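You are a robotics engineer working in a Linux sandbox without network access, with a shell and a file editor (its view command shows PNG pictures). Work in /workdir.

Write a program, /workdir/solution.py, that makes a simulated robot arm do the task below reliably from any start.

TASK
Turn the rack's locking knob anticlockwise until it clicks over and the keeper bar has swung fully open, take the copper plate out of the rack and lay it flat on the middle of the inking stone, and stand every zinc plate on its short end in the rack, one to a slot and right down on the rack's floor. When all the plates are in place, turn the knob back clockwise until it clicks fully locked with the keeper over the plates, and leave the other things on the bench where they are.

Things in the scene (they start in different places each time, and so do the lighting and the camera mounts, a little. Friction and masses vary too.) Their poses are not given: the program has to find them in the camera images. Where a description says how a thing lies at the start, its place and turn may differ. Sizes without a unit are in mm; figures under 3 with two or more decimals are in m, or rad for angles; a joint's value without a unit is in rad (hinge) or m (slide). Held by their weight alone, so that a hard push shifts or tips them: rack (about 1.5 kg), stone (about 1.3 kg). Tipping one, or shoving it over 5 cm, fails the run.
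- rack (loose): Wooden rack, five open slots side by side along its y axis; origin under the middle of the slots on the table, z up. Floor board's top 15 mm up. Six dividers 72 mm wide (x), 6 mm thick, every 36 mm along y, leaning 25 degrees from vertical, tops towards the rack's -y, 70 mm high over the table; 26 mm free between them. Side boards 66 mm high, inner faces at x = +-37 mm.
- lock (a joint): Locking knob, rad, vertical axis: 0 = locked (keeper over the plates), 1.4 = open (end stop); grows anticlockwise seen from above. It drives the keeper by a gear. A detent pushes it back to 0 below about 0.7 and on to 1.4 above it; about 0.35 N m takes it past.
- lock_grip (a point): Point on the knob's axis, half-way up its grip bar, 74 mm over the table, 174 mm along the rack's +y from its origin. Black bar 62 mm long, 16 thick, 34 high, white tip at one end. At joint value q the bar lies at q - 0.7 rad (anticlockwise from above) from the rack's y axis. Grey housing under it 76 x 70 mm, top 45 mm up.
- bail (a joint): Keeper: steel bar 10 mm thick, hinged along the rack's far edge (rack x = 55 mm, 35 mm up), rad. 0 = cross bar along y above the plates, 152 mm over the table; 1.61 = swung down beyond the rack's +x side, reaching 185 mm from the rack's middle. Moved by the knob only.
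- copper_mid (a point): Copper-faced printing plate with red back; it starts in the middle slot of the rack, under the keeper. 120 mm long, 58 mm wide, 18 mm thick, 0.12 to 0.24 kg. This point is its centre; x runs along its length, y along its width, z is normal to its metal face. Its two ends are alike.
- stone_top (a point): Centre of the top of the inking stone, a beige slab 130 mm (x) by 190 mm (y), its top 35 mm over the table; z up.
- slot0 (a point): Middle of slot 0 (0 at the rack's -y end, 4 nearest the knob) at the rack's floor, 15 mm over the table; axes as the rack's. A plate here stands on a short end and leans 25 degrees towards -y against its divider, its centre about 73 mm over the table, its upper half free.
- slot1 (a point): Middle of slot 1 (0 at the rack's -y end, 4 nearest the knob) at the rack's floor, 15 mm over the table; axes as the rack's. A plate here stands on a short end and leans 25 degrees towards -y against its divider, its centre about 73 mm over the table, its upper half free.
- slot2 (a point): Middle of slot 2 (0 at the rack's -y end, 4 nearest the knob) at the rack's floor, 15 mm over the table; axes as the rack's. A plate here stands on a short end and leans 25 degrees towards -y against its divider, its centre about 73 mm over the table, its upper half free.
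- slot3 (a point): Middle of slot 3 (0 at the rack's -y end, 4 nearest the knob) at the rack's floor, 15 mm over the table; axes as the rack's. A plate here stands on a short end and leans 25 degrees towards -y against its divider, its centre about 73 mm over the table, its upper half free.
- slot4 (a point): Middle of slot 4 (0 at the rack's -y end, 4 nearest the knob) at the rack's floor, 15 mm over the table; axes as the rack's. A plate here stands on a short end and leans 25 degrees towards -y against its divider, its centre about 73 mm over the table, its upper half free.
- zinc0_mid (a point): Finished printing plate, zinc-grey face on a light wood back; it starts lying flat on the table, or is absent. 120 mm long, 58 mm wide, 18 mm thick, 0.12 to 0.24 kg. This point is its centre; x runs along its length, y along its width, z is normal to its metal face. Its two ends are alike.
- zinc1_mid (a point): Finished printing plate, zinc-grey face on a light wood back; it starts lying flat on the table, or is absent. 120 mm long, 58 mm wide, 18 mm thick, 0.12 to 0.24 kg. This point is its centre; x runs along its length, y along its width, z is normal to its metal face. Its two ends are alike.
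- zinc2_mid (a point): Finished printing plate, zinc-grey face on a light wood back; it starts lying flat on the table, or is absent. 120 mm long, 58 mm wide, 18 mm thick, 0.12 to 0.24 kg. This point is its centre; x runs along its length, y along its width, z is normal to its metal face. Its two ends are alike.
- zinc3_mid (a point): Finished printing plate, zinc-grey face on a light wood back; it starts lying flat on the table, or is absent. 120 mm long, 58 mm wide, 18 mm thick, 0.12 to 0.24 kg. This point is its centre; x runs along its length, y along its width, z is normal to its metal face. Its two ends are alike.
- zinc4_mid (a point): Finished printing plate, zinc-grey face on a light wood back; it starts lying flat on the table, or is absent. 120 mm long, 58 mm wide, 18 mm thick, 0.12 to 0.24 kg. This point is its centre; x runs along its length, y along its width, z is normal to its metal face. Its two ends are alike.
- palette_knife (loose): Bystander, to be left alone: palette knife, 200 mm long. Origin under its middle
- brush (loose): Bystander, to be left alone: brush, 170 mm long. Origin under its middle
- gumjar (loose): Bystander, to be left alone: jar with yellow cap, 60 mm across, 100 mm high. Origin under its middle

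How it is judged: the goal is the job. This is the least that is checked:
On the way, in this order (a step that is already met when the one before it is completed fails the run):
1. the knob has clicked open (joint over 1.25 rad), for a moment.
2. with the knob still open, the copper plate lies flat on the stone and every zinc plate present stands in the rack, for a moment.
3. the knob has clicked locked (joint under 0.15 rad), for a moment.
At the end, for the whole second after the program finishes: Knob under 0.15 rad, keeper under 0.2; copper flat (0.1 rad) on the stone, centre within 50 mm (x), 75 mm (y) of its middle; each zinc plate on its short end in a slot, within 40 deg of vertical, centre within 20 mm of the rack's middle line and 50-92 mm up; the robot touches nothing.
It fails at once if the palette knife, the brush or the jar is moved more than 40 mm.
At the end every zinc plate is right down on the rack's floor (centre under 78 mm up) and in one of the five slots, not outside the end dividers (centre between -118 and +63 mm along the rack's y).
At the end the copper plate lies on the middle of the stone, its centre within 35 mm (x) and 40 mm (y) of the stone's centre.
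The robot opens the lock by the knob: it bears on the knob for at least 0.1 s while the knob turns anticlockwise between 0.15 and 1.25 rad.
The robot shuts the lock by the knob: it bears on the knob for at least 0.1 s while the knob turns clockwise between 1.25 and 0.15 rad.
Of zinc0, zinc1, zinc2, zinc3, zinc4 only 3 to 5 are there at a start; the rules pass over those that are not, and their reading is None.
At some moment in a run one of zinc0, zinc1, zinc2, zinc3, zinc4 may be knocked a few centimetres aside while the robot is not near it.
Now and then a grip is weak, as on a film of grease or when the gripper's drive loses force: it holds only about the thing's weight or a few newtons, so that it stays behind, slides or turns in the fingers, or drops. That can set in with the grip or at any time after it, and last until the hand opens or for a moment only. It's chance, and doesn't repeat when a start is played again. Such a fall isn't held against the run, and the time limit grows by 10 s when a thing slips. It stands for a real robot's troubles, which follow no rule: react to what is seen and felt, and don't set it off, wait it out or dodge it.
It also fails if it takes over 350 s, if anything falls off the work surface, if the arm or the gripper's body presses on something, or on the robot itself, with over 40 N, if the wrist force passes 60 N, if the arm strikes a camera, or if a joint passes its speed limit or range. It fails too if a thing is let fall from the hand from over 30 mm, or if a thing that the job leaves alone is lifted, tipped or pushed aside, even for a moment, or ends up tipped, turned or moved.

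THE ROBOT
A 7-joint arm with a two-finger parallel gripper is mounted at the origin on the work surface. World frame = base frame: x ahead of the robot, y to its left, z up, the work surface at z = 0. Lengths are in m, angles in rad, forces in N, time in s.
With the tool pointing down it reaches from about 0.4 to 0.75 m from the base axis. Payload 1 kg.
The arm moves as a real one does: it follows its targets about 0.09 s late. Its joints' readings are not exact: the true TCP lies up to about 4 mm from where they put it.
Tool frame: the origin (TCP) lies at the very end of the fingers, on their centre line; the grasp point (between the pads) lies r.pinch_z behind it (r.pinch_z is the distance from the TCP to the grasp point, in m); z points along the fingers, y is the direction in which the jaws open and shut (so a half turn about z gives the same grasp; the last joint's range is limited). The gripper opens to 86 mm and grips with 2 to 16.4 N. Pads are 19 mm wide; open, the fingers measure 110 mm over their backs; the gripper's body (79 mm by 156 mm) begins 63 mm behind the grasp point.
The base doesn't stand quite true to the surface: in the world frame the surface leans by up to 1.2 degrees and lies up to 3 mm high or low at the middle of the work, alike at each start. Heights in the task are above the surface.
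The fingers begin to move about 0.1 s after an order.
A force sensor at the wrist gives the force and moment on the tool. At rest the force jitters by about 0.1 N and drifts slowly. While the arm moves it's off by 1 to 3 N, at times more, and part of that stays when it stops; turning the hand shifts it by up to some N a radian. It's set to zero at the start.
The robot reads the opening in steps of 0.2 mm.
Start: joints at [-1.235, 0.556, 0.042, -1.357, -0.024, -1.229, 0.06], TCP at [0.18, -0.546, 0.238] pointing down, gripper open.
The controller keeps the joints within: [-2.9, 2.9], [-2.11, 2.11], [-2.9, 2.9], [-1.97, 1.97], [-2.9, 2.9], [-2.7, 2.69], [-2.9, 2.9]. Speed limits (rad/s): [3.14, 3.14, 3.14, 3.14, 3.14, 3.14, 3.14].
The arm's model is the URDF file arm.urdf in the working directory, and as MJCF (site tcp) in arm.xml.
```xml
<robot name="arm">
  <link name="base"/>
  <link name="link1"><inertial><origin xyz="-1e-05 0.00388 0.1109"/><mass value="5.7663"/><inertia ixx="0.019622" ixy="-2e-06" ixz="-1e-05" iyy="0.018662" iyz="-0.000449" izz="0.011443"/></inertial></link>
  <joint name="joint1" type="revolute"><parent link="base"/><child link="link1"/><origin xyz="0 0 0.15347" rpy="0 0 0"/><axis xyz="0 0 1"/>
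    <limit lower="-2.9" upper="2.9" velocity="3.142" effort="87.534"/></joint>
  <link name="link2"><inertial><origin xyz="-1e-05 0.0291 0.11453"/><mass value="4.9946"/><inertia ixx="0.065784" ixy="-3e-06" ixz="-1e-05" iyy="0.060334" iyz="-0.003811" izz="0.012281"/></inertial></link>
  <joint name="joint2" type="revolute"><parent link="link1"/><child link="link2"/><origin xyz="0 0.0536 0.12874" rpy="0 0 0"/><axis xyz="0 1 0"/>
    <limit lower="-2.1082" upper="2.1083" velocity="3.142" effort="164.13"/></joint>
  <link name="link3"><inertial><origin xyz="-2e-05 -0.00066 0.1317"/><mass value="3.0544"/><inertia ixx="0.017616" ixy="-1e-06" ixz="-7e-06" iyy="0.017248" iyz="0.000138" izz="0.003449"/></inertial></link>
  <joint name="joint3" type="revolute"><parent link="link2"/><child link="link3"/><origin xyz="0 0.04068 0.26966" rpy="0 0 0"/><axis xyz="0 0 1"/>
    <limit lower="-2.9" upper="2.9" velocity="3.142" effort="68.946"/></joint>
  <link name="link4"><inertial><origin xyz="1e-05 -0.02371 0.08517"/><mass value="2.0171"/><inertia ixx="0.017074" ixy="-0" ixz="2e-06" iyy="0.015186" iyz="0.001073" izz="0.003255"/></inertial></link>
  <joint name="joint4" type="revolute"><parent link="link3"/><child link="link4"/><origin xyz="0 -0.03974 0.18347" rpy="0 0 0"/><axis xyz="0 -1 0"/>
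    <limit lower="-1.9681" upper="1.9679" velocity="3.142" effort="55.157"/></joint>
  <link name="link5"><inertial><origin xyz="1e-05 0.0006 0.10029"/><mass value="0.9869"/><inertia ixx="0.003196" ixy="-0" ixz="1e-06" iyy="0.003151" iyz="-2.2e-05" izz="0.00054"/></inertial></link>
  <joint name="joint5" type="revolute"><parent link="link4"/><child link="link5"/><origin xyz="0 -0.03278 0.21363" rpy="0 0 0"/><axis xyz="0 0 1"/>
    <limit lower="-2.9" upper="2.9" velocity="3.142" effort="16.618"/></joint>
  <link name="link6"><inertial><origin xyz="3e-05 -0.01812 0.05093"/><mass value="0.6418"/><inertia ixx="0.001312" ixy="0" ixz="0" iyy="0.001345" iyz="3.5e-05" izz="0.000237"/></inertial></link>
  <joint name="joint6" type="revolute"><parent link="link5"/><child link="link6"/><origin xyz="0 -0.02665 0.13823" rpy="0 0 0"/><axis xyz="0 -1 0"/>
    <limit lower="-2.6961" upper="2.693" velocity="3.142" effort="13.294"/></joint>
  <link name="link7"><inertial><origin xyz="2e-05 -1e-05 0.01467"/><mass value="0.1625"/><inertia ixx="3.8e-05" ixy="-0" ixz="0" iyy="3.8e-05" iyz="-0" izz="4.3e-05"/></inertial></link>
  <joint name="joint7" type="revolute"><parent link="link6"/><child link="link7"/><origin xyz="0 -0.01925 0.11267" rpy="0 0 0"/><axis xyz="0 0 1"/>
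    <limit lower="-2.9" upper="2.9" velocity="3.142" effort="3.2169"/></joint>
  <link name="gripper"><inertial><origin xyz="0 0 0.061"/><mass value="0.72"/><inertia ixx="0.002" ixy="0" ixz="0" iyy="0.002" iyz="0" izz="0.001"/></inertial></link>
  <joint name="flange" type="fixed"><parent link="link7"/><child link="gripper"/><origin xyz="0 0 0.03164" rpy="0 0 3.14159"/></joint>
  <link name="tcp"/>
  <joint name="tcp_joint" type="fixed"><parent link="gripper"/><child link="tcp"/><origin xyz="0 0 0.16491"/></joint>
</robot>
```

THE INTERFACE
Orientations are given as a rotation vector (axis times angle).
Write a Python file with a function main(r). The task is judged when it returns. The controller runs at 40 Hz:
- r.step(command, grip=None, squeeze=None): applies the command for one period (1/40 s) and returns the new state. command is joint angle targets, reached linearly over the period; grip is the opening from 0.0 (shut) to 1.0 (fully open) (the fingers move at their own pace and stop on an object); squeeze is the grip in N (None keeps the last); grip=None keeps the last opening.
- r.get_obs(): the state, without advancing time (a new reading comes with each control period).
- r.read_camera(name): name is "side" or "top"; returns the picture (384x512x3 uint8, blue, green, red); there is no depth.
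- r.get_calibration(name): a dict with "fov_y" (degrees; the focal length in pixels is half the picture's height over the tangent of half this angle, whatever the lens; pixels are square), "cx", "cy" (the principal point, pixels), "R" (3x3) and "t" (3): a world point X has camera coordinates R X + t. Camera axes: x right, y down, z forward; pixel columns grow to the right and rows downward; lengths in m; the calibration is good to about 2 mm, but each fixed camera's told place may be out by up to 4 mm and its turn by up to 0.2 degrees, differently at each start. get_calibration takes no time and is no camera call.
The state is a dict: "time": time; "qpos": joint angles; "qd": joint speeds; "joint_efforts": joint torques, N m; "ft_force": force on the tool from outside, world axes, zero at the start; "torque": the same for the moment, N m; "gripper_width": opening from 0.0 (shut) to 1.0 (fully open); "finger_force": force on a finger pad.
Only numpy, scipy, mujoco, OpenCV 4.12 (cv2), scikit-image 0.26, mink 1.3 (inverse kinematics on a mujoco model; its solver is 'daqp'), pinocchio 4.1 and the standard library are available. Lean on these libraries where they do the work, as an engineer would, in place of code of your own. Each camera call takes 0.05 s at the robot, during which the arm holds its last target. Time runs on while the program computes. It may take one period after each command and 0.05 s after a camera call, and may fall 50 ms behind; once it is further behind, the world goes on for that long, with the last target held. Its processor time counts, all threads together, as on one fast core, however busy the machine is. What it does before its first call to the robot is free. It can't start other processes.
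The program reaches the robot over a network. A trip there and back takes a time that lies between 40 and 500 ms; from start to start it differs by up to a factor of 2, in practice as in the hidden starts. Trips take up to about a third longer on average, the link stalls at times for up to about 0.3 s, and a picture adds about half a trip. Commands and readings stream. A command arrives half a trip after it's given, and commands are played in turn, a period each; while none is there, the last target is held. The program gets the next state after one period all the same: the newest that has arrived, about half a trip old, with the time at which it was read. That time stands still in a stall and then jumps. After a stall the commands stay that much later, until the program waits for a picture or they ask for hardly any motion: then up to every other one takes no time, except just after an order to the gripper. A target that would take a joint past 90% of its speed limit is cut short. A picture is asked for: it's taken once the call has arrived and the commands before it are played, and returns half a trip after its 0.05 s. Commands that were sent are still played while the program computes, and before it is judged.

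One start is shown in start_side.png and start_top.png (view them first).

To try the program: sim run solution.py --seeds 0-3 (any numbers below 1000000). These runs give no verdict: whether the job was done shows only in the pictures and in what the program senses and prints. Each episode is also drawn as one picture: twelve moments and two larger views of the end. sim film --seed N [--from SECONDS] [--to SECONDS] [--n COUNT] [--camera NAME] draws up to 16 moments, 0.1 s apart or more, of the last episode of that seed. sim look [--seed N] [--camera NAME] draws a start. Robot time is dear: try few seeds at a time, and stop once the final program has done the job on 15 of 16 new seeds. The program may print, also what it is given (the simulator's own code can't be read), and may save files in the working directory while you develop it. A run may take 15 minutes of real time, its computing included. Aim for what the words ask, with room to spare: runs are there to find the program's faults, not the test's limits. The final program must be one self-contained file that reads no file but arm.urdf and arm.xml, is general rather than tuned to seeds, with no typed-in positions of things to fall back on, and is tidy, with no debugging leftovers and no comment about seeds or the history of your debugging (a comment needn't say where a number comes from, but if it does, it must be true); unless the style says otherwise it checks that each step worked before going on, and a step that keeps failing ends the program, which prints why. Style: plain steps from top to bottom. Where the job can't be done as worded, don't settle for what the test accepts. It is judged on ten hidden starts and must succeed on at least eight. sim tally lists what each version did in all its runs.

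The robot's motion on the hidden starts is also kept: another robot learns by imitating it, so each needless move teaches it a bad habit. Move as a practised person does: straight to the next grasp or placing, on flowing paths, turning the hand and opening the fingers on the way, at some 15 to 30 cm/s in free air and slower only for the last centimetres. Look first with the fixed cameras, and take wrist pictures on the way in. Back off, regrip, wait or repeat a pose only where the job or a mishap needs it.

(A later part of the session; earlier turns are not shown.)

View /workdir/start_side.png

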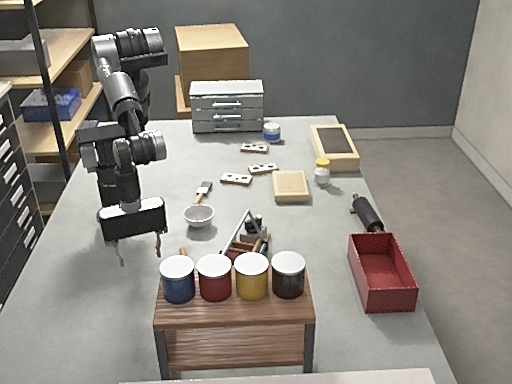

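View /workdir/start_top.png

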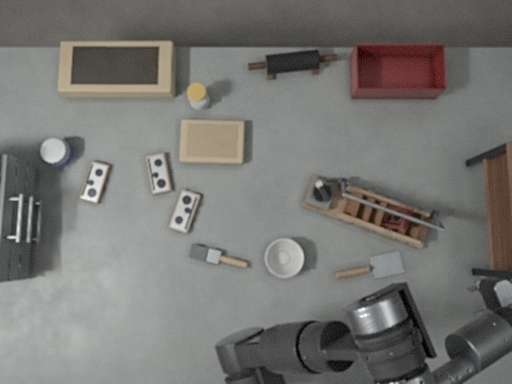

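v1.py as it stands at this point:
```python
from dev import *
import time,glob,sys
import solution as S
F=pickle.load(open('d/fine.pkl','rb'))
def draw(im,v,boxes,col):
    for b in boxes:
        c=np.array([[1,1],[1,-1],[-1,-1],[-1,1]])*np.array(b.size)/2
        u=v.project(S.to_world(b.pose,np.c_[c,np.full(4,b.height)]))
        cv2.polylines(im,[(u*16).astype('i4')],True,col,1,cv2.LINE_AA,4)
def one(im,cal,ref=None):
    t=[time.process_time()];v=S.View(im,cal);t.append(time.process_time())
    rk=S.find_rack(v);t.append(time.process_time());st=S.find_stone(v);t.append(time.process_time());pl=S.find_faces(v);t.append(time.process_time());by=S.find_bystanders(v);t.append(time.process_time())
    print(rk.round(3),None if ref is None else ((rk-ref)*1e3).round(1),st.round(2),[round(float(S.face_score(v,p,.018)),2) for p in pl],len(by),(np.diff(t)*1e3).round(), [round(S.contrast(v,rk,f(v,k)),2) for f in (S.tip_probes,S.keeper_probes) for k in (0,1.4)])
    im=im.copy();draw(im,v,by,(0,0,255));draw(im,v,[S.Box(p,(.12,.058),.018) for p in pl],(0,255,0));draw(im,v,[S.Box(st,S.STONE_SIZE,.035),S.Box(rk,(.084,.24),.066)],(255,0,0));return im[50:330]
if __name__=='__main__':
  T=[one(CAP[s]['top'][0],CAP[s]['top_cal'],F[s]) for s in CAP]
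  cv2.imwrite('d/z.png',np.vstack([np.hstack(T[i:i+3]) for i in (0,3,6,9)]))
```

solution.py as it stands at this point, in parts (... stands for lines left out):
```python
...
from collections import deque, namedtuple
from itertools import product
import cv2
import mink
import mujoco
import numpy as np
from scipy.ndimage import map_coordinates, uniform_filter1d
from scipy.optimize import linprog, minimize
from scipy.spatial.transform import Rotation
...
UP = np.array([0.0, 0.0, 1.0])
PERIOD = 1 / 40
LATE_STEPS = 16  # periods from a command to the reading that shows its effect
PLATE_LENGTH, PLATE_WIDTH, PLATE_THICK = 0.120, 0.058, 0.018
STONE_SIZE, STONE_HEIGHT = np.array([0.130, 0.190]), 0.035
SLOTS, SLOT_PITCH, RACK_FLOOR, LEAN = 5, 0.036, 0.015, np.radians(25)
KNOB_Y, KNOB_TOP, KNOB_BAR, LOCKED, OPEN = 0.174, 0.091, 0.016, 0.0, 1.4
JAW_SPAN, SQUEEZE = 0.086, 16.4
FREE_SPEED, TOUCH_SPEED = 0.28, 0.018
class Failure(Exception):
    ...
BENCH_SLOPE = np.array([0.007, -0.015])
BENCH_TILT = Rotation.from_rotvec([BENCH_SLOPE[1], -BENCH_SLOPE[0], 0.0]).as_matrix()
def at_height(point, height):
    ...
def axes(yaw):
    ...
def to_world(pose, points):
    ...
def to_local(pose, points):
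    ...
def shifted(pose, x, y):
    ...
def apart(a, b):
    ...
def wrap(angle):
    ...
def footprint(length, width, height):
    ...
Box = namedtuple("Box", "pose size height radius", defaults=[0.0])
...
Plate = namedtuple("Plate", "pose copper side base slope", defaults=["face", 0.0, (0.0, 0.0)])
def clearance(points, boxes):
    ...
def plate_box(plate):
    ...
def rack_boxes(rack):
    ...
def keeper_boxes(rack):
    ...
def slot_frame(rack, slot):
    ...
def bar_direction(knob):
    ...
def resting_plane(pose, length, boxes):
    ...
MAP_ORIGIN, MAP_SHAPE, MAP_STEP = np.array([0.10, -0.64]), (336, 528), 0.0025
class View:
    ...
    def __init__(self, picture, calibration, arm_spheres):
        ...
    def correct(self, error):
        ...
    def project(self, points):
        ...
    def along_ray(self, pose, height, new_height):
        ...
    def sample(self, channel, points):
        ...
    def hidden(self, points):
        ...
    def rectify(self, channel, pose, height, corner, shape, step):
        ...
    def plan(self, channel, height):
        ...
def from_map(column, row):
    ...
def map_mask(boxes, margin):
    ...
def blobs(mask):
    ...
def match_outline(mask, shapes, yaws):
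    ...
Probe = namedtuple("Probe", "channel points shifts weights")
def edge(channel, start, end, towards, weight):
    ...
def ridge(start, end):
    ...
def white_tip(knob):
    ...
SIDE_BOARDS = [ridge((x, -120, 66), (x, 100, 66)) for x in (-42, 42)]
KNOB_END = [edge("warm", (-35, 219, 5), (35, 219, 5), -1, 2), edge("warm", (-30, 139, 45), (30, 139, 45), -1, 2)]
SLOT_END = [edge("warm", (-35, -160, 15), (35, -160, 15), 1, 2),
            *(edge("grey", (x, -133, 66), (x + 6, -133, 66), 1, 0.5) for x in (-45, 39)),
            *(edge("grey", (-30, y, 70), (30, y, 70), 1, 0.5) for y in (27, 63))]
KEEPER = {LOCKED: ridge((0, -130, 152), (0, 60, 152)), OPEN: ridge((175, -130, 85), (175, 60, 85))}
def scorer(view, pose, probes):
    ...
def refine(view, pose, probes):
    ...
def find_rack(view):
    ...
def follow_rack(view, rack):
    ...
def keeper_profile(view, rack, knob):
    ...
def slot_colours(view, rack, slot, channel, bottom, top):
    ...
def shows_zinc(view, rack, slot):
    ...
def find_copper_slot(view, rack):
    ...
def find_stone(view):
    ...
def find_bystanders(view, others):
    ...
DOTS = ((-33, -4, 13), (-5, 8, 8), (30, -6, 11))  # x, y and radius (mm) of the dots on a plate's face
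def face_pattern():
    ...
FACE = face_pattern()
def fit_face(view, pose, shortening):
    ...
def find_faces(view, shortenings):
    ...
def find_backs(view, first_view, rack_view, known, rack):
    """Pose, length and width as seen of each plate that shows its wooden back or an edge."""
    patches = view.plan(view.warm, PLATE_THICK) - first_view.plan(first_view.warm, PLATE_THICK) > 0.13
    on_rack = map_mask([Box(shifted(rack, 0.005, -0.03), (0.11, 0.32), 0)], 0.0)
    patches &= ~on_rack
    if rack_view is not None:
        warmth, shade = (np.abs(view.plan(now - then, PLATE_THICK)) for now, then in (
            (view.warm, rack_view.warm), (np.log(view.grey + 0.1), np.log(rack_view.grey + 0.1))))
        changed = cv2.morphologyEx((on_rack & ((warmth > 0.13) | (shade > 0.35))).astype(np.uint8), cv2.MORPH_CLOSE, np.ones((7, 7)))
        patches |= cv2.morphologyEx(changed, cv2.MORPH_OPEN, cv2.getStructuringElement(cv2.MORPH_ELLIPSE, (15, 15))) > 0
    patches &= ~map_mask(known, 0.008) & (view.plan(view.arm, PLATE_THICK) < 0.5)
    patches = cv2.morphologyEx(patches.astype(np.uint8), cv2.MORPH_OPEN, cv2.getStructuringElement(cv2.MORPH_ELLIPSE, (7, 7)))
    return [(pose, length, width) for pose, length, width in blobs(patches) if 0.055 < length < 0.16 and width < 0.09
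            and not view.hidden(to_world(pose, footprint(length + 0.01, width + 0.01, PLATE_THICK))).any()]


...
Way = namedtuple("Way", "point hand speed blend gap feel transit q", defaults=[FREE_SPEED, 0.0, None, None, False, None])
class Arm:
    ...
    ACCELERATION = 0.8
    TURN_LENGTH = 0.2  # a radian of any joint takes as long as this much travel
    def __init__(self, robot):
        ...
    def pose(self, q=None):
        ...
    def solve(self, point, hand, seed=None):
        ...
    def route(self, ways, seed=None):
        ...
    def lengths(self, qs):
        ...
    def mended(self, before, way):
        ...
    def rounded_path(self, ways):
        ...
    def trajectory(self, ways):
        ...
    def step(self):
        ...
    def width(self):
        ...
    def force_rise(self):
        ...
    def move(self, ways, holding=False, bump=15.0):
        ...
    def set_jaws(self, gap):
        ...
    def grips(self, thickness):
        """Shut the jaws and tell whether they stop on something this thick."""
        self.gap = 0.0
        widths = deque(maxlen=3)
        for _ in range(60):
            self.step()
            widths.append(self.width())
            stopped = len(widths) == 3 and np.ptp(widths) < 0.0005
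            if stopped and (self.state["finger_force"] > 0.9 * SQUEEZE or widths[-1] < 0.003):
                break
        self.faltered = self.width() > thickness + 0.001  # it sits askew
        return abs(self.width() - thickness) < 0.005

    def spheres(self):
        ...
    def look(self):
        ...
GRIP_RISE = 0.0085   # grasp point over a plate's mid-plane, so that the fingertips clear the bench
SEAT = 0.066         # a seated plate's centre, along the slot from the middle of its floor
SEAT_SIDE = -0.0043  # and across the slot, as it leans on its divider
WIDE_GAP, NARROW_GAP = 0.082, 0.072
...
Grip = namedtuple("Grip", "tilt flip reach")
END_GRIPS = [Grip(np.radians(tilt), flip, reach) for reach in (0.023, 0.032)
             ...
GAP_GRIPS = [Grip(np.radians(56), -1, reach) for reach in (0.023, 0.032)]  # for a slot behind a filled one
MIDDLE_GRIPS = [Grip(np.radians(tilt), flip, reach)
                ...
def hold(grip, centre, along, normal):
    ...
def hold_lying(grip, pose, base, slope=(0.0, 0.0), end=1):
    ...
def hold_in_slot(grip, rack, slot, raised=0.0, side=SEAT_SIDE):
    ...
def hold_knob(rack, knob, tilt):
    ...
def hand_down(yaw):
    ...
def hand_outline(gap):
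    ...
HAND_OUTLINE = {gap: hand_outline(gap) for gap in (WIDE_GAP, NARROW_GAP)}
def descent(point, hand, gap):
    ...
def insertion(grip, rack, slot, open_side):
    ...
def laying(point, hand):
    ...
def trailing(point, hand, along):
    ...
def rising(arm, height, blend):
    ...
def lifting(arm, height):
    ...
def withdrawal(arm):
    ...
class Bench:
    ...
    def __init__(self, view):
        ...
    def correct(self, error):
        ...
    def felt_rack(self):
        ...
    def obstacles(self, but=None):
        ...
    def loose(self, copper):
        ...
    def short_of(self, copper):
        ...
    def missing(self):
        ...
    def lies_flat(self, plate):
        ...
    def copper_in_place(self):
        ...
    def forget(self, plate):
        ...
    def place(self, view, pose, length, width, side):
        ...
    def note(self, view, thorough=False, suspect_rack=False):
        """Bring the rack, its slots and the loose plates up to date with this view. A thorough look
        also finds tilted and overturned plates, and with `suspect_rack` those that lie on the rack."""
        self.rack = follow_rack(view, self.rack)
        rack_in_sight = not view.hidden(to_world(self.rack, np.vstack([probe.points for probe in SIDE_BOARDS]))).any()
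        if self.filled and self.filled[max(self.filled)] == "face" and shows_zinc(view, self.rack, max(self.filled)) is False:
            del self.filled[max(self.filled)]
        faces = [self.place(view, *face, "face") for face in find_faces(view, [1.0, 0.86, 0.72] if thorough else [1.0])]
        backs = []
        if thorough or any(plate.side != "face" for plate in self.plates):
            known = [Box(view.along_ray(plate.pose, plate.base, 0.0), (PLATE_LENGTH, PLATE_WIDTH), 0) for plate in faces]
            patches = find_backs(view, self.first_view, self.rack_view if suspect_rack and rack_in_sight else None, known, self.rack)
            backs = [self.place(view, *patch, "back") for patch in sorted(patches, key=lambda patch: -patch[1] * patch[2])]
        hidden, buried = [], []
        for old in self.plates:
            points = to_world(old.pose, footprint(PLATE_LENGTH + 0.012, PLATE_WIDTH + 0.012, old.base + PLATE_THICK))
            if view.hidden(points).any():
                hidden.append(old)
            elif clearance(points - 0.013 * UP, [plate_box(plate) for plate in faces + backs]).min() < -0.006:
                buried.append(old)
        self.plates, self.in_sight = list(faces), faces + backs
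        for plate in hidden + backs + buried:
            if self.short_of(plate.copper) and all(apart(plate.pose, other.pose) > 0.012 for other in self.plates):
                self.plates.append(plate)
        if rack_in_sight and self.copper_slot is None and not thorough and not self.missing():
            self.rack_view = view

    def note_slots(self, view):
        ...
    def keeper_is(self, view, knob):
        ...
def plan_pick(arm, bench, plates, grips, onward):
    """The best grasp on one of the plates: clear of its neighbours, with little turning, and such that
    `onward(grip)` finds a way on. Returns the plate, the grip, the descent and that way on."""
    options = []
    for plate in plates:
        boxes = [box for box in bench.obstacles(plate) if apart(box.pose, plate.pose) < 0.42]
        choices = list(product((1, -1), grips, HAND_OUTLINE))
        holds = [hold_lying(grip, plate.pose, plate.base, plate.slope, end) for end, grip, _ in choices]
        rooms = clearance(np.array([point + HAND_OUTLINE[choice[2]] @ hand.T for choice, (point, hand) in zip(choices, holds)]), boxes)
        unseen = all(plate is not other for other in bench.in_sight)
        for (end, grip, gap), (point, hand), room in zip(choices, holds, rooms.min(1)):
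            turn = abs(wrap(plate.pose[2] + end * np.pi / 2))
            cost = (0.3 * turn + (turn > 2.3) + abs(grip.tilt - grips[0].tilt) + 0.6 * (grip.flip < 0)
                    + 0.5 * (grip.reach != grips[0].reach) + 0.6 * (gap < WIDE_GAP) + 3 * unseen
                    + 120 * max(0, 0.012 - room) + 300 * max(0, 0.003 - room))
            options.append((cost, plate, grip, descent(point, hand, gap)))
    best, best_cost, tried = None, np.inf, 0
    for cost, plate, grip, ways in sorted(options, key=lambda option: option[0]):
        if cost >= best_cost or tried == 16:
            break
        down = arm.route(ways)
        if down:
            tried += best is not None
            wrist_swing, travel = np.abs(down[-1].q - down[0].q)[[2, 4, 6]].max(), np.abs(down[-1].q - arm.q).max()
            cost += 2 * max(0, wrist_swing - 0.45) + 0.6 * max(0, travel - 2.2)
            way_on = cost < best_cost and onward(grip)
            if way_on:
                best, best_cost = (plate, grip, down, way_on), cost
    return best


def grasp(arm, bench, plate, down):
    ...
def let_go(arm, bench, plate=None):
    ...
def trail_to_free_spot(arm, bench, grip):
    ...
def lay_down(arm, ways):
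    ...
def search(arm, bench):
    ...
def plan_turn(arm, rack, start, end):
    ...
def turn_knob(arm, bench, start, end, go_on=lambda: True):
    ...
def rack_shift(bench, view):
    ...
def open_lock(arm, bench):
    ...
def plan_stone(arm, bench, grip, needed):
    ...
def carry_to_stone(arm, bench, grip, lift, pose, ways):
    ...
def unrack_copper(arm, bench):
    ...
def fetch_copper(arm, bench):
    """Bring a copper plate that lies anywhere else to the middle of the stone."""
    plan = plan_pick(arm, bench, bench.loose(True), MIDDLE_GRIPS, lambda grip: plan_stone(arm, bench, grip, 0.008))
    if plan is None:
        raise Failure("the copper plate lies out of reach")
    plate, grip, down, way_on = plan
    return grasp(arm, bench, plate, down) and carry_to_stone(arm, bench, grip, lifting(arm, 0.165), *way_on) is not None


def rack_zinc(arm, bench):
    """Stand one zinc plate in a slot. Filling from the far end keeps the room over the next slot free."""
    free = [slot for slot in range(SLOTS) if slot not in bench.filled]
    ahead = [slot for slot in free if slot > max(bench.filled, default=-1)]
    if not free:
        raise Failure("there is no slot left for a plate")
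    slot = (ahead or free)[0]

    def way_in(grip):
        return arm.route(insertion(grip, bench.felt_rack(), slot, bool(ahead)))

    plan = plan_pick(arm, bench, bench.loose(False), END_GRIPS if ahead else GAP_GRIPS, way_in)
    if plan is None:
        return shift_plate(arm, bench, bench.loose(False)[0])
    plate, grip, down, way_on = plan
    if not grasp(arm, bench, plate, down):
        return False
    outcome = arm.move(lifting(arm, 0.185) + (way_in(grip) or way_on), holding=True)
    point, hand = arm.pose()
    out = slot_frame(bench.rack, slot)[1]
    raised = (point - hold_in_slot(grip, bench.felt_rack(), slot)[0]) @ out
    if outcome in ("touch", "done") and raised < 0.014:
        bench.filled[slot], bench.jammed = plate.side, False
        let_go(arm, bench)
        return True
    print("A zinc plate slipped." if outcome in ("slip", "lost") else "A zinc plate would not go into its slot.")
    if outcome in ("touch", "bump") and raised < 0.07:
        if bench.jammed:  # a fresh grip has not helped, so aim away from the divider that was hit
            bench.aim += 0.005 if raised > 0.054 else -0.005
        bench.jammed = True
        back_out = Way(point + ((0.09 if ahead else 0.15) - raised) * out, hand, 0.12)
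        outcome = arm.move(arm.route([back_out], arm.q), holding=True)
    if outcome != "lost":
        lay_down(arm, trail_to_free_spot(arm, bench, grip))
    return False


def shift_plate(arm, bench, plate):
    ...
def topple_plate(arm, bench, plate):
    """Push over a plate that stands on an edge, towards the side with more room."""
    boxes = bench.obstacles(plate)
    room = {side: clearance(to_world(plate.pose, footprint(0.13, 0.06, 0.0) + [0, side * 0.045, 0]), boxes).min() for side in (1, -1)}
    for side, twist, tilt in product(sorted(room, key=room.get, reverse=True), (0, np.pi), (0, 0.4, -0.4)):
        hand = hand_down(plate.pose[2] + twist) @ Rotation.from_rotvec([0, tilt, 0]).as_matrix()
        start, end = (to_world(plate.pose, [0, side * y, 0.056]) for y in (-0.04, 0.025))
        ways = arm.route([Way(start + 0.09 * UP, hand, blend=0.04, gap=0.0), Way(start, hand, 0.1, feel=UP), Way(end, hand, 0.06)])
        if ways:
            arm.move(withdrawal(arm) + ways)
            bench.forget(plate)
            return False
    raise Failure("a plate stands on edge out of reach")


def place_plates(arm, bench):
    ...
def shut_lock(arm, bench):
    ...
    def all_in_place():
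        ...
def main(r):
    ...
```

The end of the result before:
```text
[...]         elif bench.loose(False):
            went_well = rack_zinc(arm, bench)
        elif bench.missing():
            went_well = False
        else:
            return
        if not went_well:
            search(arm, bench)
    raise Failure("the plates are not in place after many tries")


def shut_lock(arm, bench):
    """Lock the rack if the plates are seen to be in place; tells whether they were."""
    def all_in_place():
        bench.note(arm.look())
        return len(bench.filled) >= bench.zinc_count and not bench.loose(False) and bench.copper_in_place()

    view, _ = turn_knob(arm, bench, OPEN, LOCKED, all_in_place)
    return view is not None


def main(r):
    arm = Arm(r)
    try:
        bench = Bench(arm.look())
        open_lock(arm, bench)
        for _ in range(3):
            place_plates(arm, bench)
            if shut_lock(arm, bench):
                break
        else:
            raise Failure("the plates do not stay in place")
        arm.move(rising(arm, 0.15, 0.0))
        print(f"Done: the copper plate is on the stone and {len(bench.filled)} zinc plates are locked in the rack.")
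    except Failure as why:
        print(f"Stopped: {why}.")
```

```bash
cd /workdir && cat > e9.py <<'E'
exec(open('ed.py').read())
rep("""    ahead = [slot for slot in free if slot > max(bench.filled, default=-1)]
    if not free:
        raise Failure("there is no slot left for a plate")
""","""    if not free:
        raise Failure("there is no slot left for a plate")
    ahead = [slot for slot in free if slot > max(bench.filled, default=-1)]
""")
rep("""        rooms = clearance(np.array([point + HAND_OUTLINE[choice[2]] @ hand.T for choice, (point, hand) in zip(choices, holds)]), boxes)
""","""        outlines = [point + HAND_OUTLINE[gap] @ hand.T for (_, _, gap), (point, hand) in zip(choices, holds)]
        rooms = clearance(np.array(outlines), boxes)
""")
rep("""    room = {side: clearance(to_world(plate.pose, footprint(0.13, 0.06, 0.0) + [0, side * 0.045, 0]), boxes).min() for side in (1, -1)}
""","""    room = {side: clearance(to_world(plate.pose, footprint(0.13, 0.06, 0.0) + [0, side * 0.045, 0]), boxes).min()
            for side in (1, -1)}
""")
rep("""        ways = arm.route([Way(start + 0.09 * UP, hand, blend=0.04, gap=0.0), Way(start, hand, 0.1, feel=UP), Way(end, hand, 0.06)])
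""","""        ways = arm.route([Way(start + 0.09 * UP, hand, blend=0.04, gap=0.0), Way(start, hand, 0.1, feel=UP),
                          Way(end, hand, 0.06)])
""")
rep("""    return grasp(arm, bench, plate, down) and carry_to_stone(arm, bench, grip, lifting(arm, 0.165), *way_on) is not None
""","""    if not grasp(arm, bench, plate, down):
        return False
    return carry_to_stone(arm, bench, grip, lifting(arm, 0.165), *way_on) is not None
""")
rep("""        changed = cv2.morphologyEx((on_rack & ((warmth > 0.13) | (shade > 0.35))).astype(np.uint8), cv2.MORPH_CLOSE, np.ones((7, 7)))
""","""        changed = (on_rack & ((warmth > 0.13) | (shade > 0.35))).astype(np.uint8)
        changed = cv2.morphologyEx(changed, cv2.MORPH_CLOSE, np.ones((7, 7)))
""")
rep("""            patches = find_backs(view, self.first_view, self.rack_view if suspect_rack and rack_in_sight else None, known, self.rack)
""","""            rack_view = self.rack_view if suspect_rack and rack_in_sight else None
            patches = find_backs(view, self.first_view, rack_view, known, self.rack)
""")
rep('''        """Shut the jaws and tell whether''','''        """Shut the jaws and tell whether''')
save()
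E
python e9.py; python -c "import solution"; grep -n "#" solution.py | grep -v -- "-----" | cut -c1-150; md5sum solution.py; sim run solution.py --seeds 300-303
```

```text
22:LATE_STEPS = 16  # periods from a command to the reading that shows its effect
77:# An upright box on the bench; its corners are rounded in plan by `radius`.
80:# A loose plate. Its underside is `base` over the bench at its middle and rises by `slope` along
81:# its own x and y. `side` tells what is on top: "face", "back" or "edge".
234:# One channel of a view is read at the points moved by each of `shifts` and summed with `weights`.
369:DOTS = ((-33, -4, 13), (-5, 8, 8), (30, -6, 11))  # x, y and radius (mm) of the dots on a plate's face
391:    np.minimum(patch, np.percentile(inner, 60), out=patch)  # takes out glints on the bevels
446:# A point on a path: the grasp point and the hand's axes, and once solved the joint angles `q`.
447:# Its corner is rounded by `blend`. On the way to it the hand keeps under `speed`, takes up the
448:# jaw gap `gap`, and stops if something pushes it in the direction `feel`, or, on a `transit`
449:# through open air, if its grip has faltered.
457:    TURN_LENGTH = 0.2  # a radian of any joint takes as long as this much travel
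635:        self.faltered = self.width() > thickness + 0.001  # it sits askew
656:GRIP_RISE = 0.0085   # grasp point over a plate's mid-plane, so that the fingertips clear the bench
657:SEAT = 0.066         # a seated plate's centre, along the slot from the middle of its floor
658:SEAT_SIDE = -0.0043  # and across the slot, as it leans on its divider
661:# The grasp point lies `reach` from the plate's centre towards one end, and the hand leans that
662:# way by `tilt`; `flip` picks one of its two half turns.
666:GAP_GRIPS = [Grip(np.radians(56), -1, reach) for reach in (0.023, 0.032)]  # for a slot behind a filled one
788:        self.filled = {}  # slot: the side of its zinc plate that faces the knob
789:        self.aim = 0.0    # how far along the rack's y the hand feels the slots to be from where they are seen
841:        if length < 0.113:  # at full length it is level, so under the keeper and not leaning on it
843:        if self.short_of(copper):  # a plate that fell may lie on another; one that was knocked has only moved
1064:        # The jaws centre the bar only across itself; the error along it turns with the hand.
1104:    settle = Rotation.from_rotvec(np.radians(6) * axes(bench.rack[2])[:, 0])  # its foot slides to the far divider
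1166:        if bench.jammed:  # a fresh grip has not helped, so aim away from the divider that was hit
611a5edd62ae051aae5788833f4ca4a6  solution.py
seed 300: ran (87.84 s, 2.05 s of it while the program computed)
  peaks (forces smoothed over 0.04 s; joint_speed as a share of its limit): {'wrist_N': 21.01, 'joint_speed': 0.45}
  printed:
    A zinc plate slipped.
    Done: the copper plate is on the stone and 5 zinc plates are locked in the rack.
seed 301: ran (55.63 s, 1.21 s of it while the program computed)
  peaks (forces smoothed over 0.04 s; joint_speed as a share of its limit): {'wrist_N': 19.38, 'joint_speed': 0.45}
  printed:
    Done: the copper plate is on the stone and 3 zinc plates are locked in the rack.
seed 302: ran (72.76 s, 1.25 s of it while the program computed)
  peaks (forces smoothed over 0.04 s; joint_speed as a share of its limit): {'wrist_N': 20.62, 'joint_speed': 0.45}
  printed:
    Done: the copper plate is on the stone and 5 zinc plates are locked in the rack.
seed 303: ran (82.34 s, 1.79 s of it while the program computed)
  peaks (forces smoothed over 0.04 s; joint_speed as a share of its limit): {'wrist_N': 15.44, 'joint_speed': 0.45}
  printed:
    The copper plate slipped.
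    Done: the copper plate is on the stone and 5 zinc plates are locked in the rack.
seed 300 drawn, picture: /workdir/pics/film_36_300.png
seed 301 drawn, picture: /workdir/pics/film_36_301.png
seed 302 drawn, picture: /workdir/pics/film_36_302.png
seed 303 drawn, picture: /workdir/pics/film_36_303.png
4 run
```

```bash
cd /workdir && cat > ends.py <<'E'
import sys,glob,cv2,numpy as np
T=[]
for s in sys.argv[1:]:
    f=max(glob.glob('pics/film_*_%s.png'%s),key=lambda f:int(f.split('_')[1]));im=cv2.imread(f)[675:]
    a=cv2.resize(im[70:350,90:570],None,fx=1.9,fy=1.9,interpolation=cv2.INTER_CUBIC);b=cv2.resize(im[130:340,800:1040],None,fx=532/210,fy=532/210,interpolation=cv2.INTER_CUBIC)
    t=np.hstack([a[:532],b[:532]]);cv2.putText(t,s,(5,20),0,.8,(0,255,255),2);T.append(t)
cv2.imwrite('d/z.png',np.vstack(T))
E
python ends.py 300 301 302 303; sim tally | tail -2
```

View /workdir/d/z.png

```text
version 12, devrun.py: 1 runs, on seeds 24; peak wrist force 26 N, highest fall 64 mm, largest shift of a thing to be left alone 0 mm
version 13, solution.py as it stands: 4 runs, on seeds 300-303; peak wrist force 21 N, highest fall 0 mm, largest shift of a thing to be left alone 0 mm
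```

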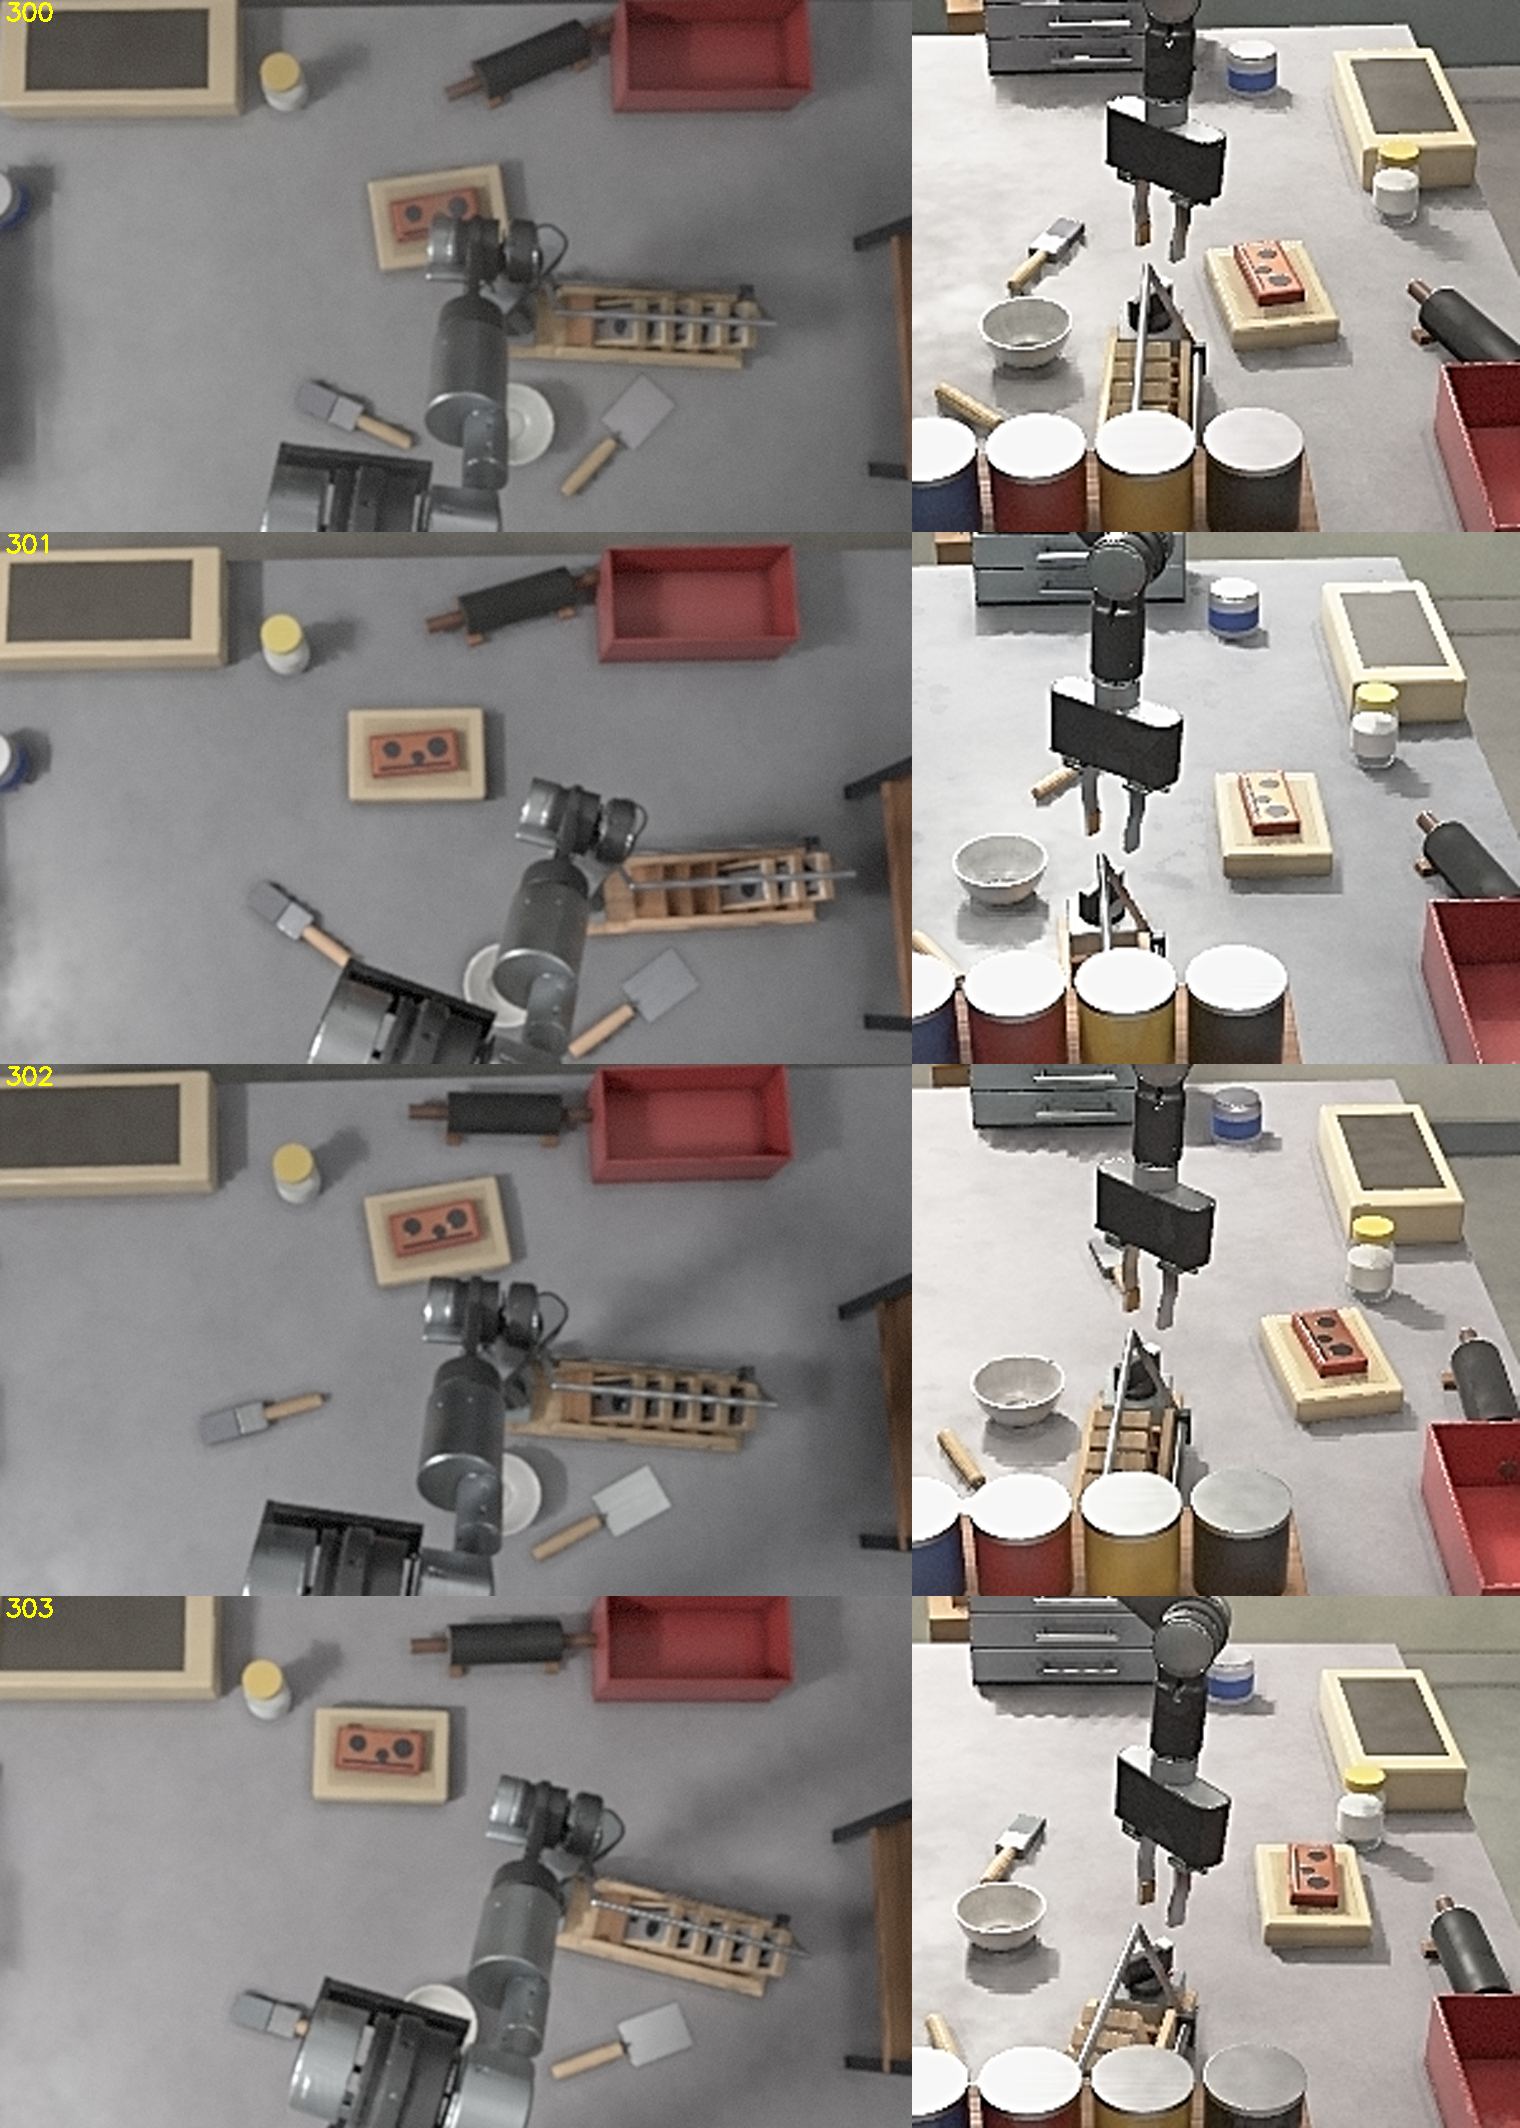

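```bash
cd /workdir && sim run solution.py --seeds 304-307 | grep -v drawn; python ends.py 304 305 306 307; sim tally | tail -1
```

View /workdir/d/z.png

```text
seed 304: ran (75.37 s, 1.85 s of it while the program computed)
  peaks (forces smoothed over 0.04 s; joint_speed as a share of its limit): {'wrist_N': 20.11, 'joint_speed': 0.45}
  printed:
    Done: the copper plate is on the stone and 5 zinc plates are locked in the rack.
seed 305: ran (59.09 s, 1.3 s of it while the program computed)
  peaks (forces smoothed over 0.04 s; joint_speed as a share of its limit): {'wrist_N': 19.21, 'joint_speed': 0.42}
  printed:
    A zinc plate slipped.
    Done: the copper plate is on the stone and 3 zinc plates are locked in the rack.
seed 306: ran (62.24 s, 1.12 s of it while the program computed)
  peaks (forces smoothed over 0.04 s; joint_speed as a share of its limit): {'wrist_N': 16.47, 'joint_speed': 0.56}
  printed:
    Done: the copper plate is on the stone and 4 zinc plates are locked in the rack.
seed 307: ran (75.66 s, 1.57 s of it while the program computed)
  peaks (forces smoothed over 0.04 s; joint_speed as a share of its limit): {'wrist_N': 22.48, 'joint_speed': 0.45}
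  printed:
    Done: the copper plate is on the stone and 5 zinc plates are locked in the rack.
4 run
version 13, solution.py as it stands: 8 runs, on seeds 300-307; peak wrist force 22 N, highest fall 0 mm, largest shift of a thing to be left alone 0 mm
```

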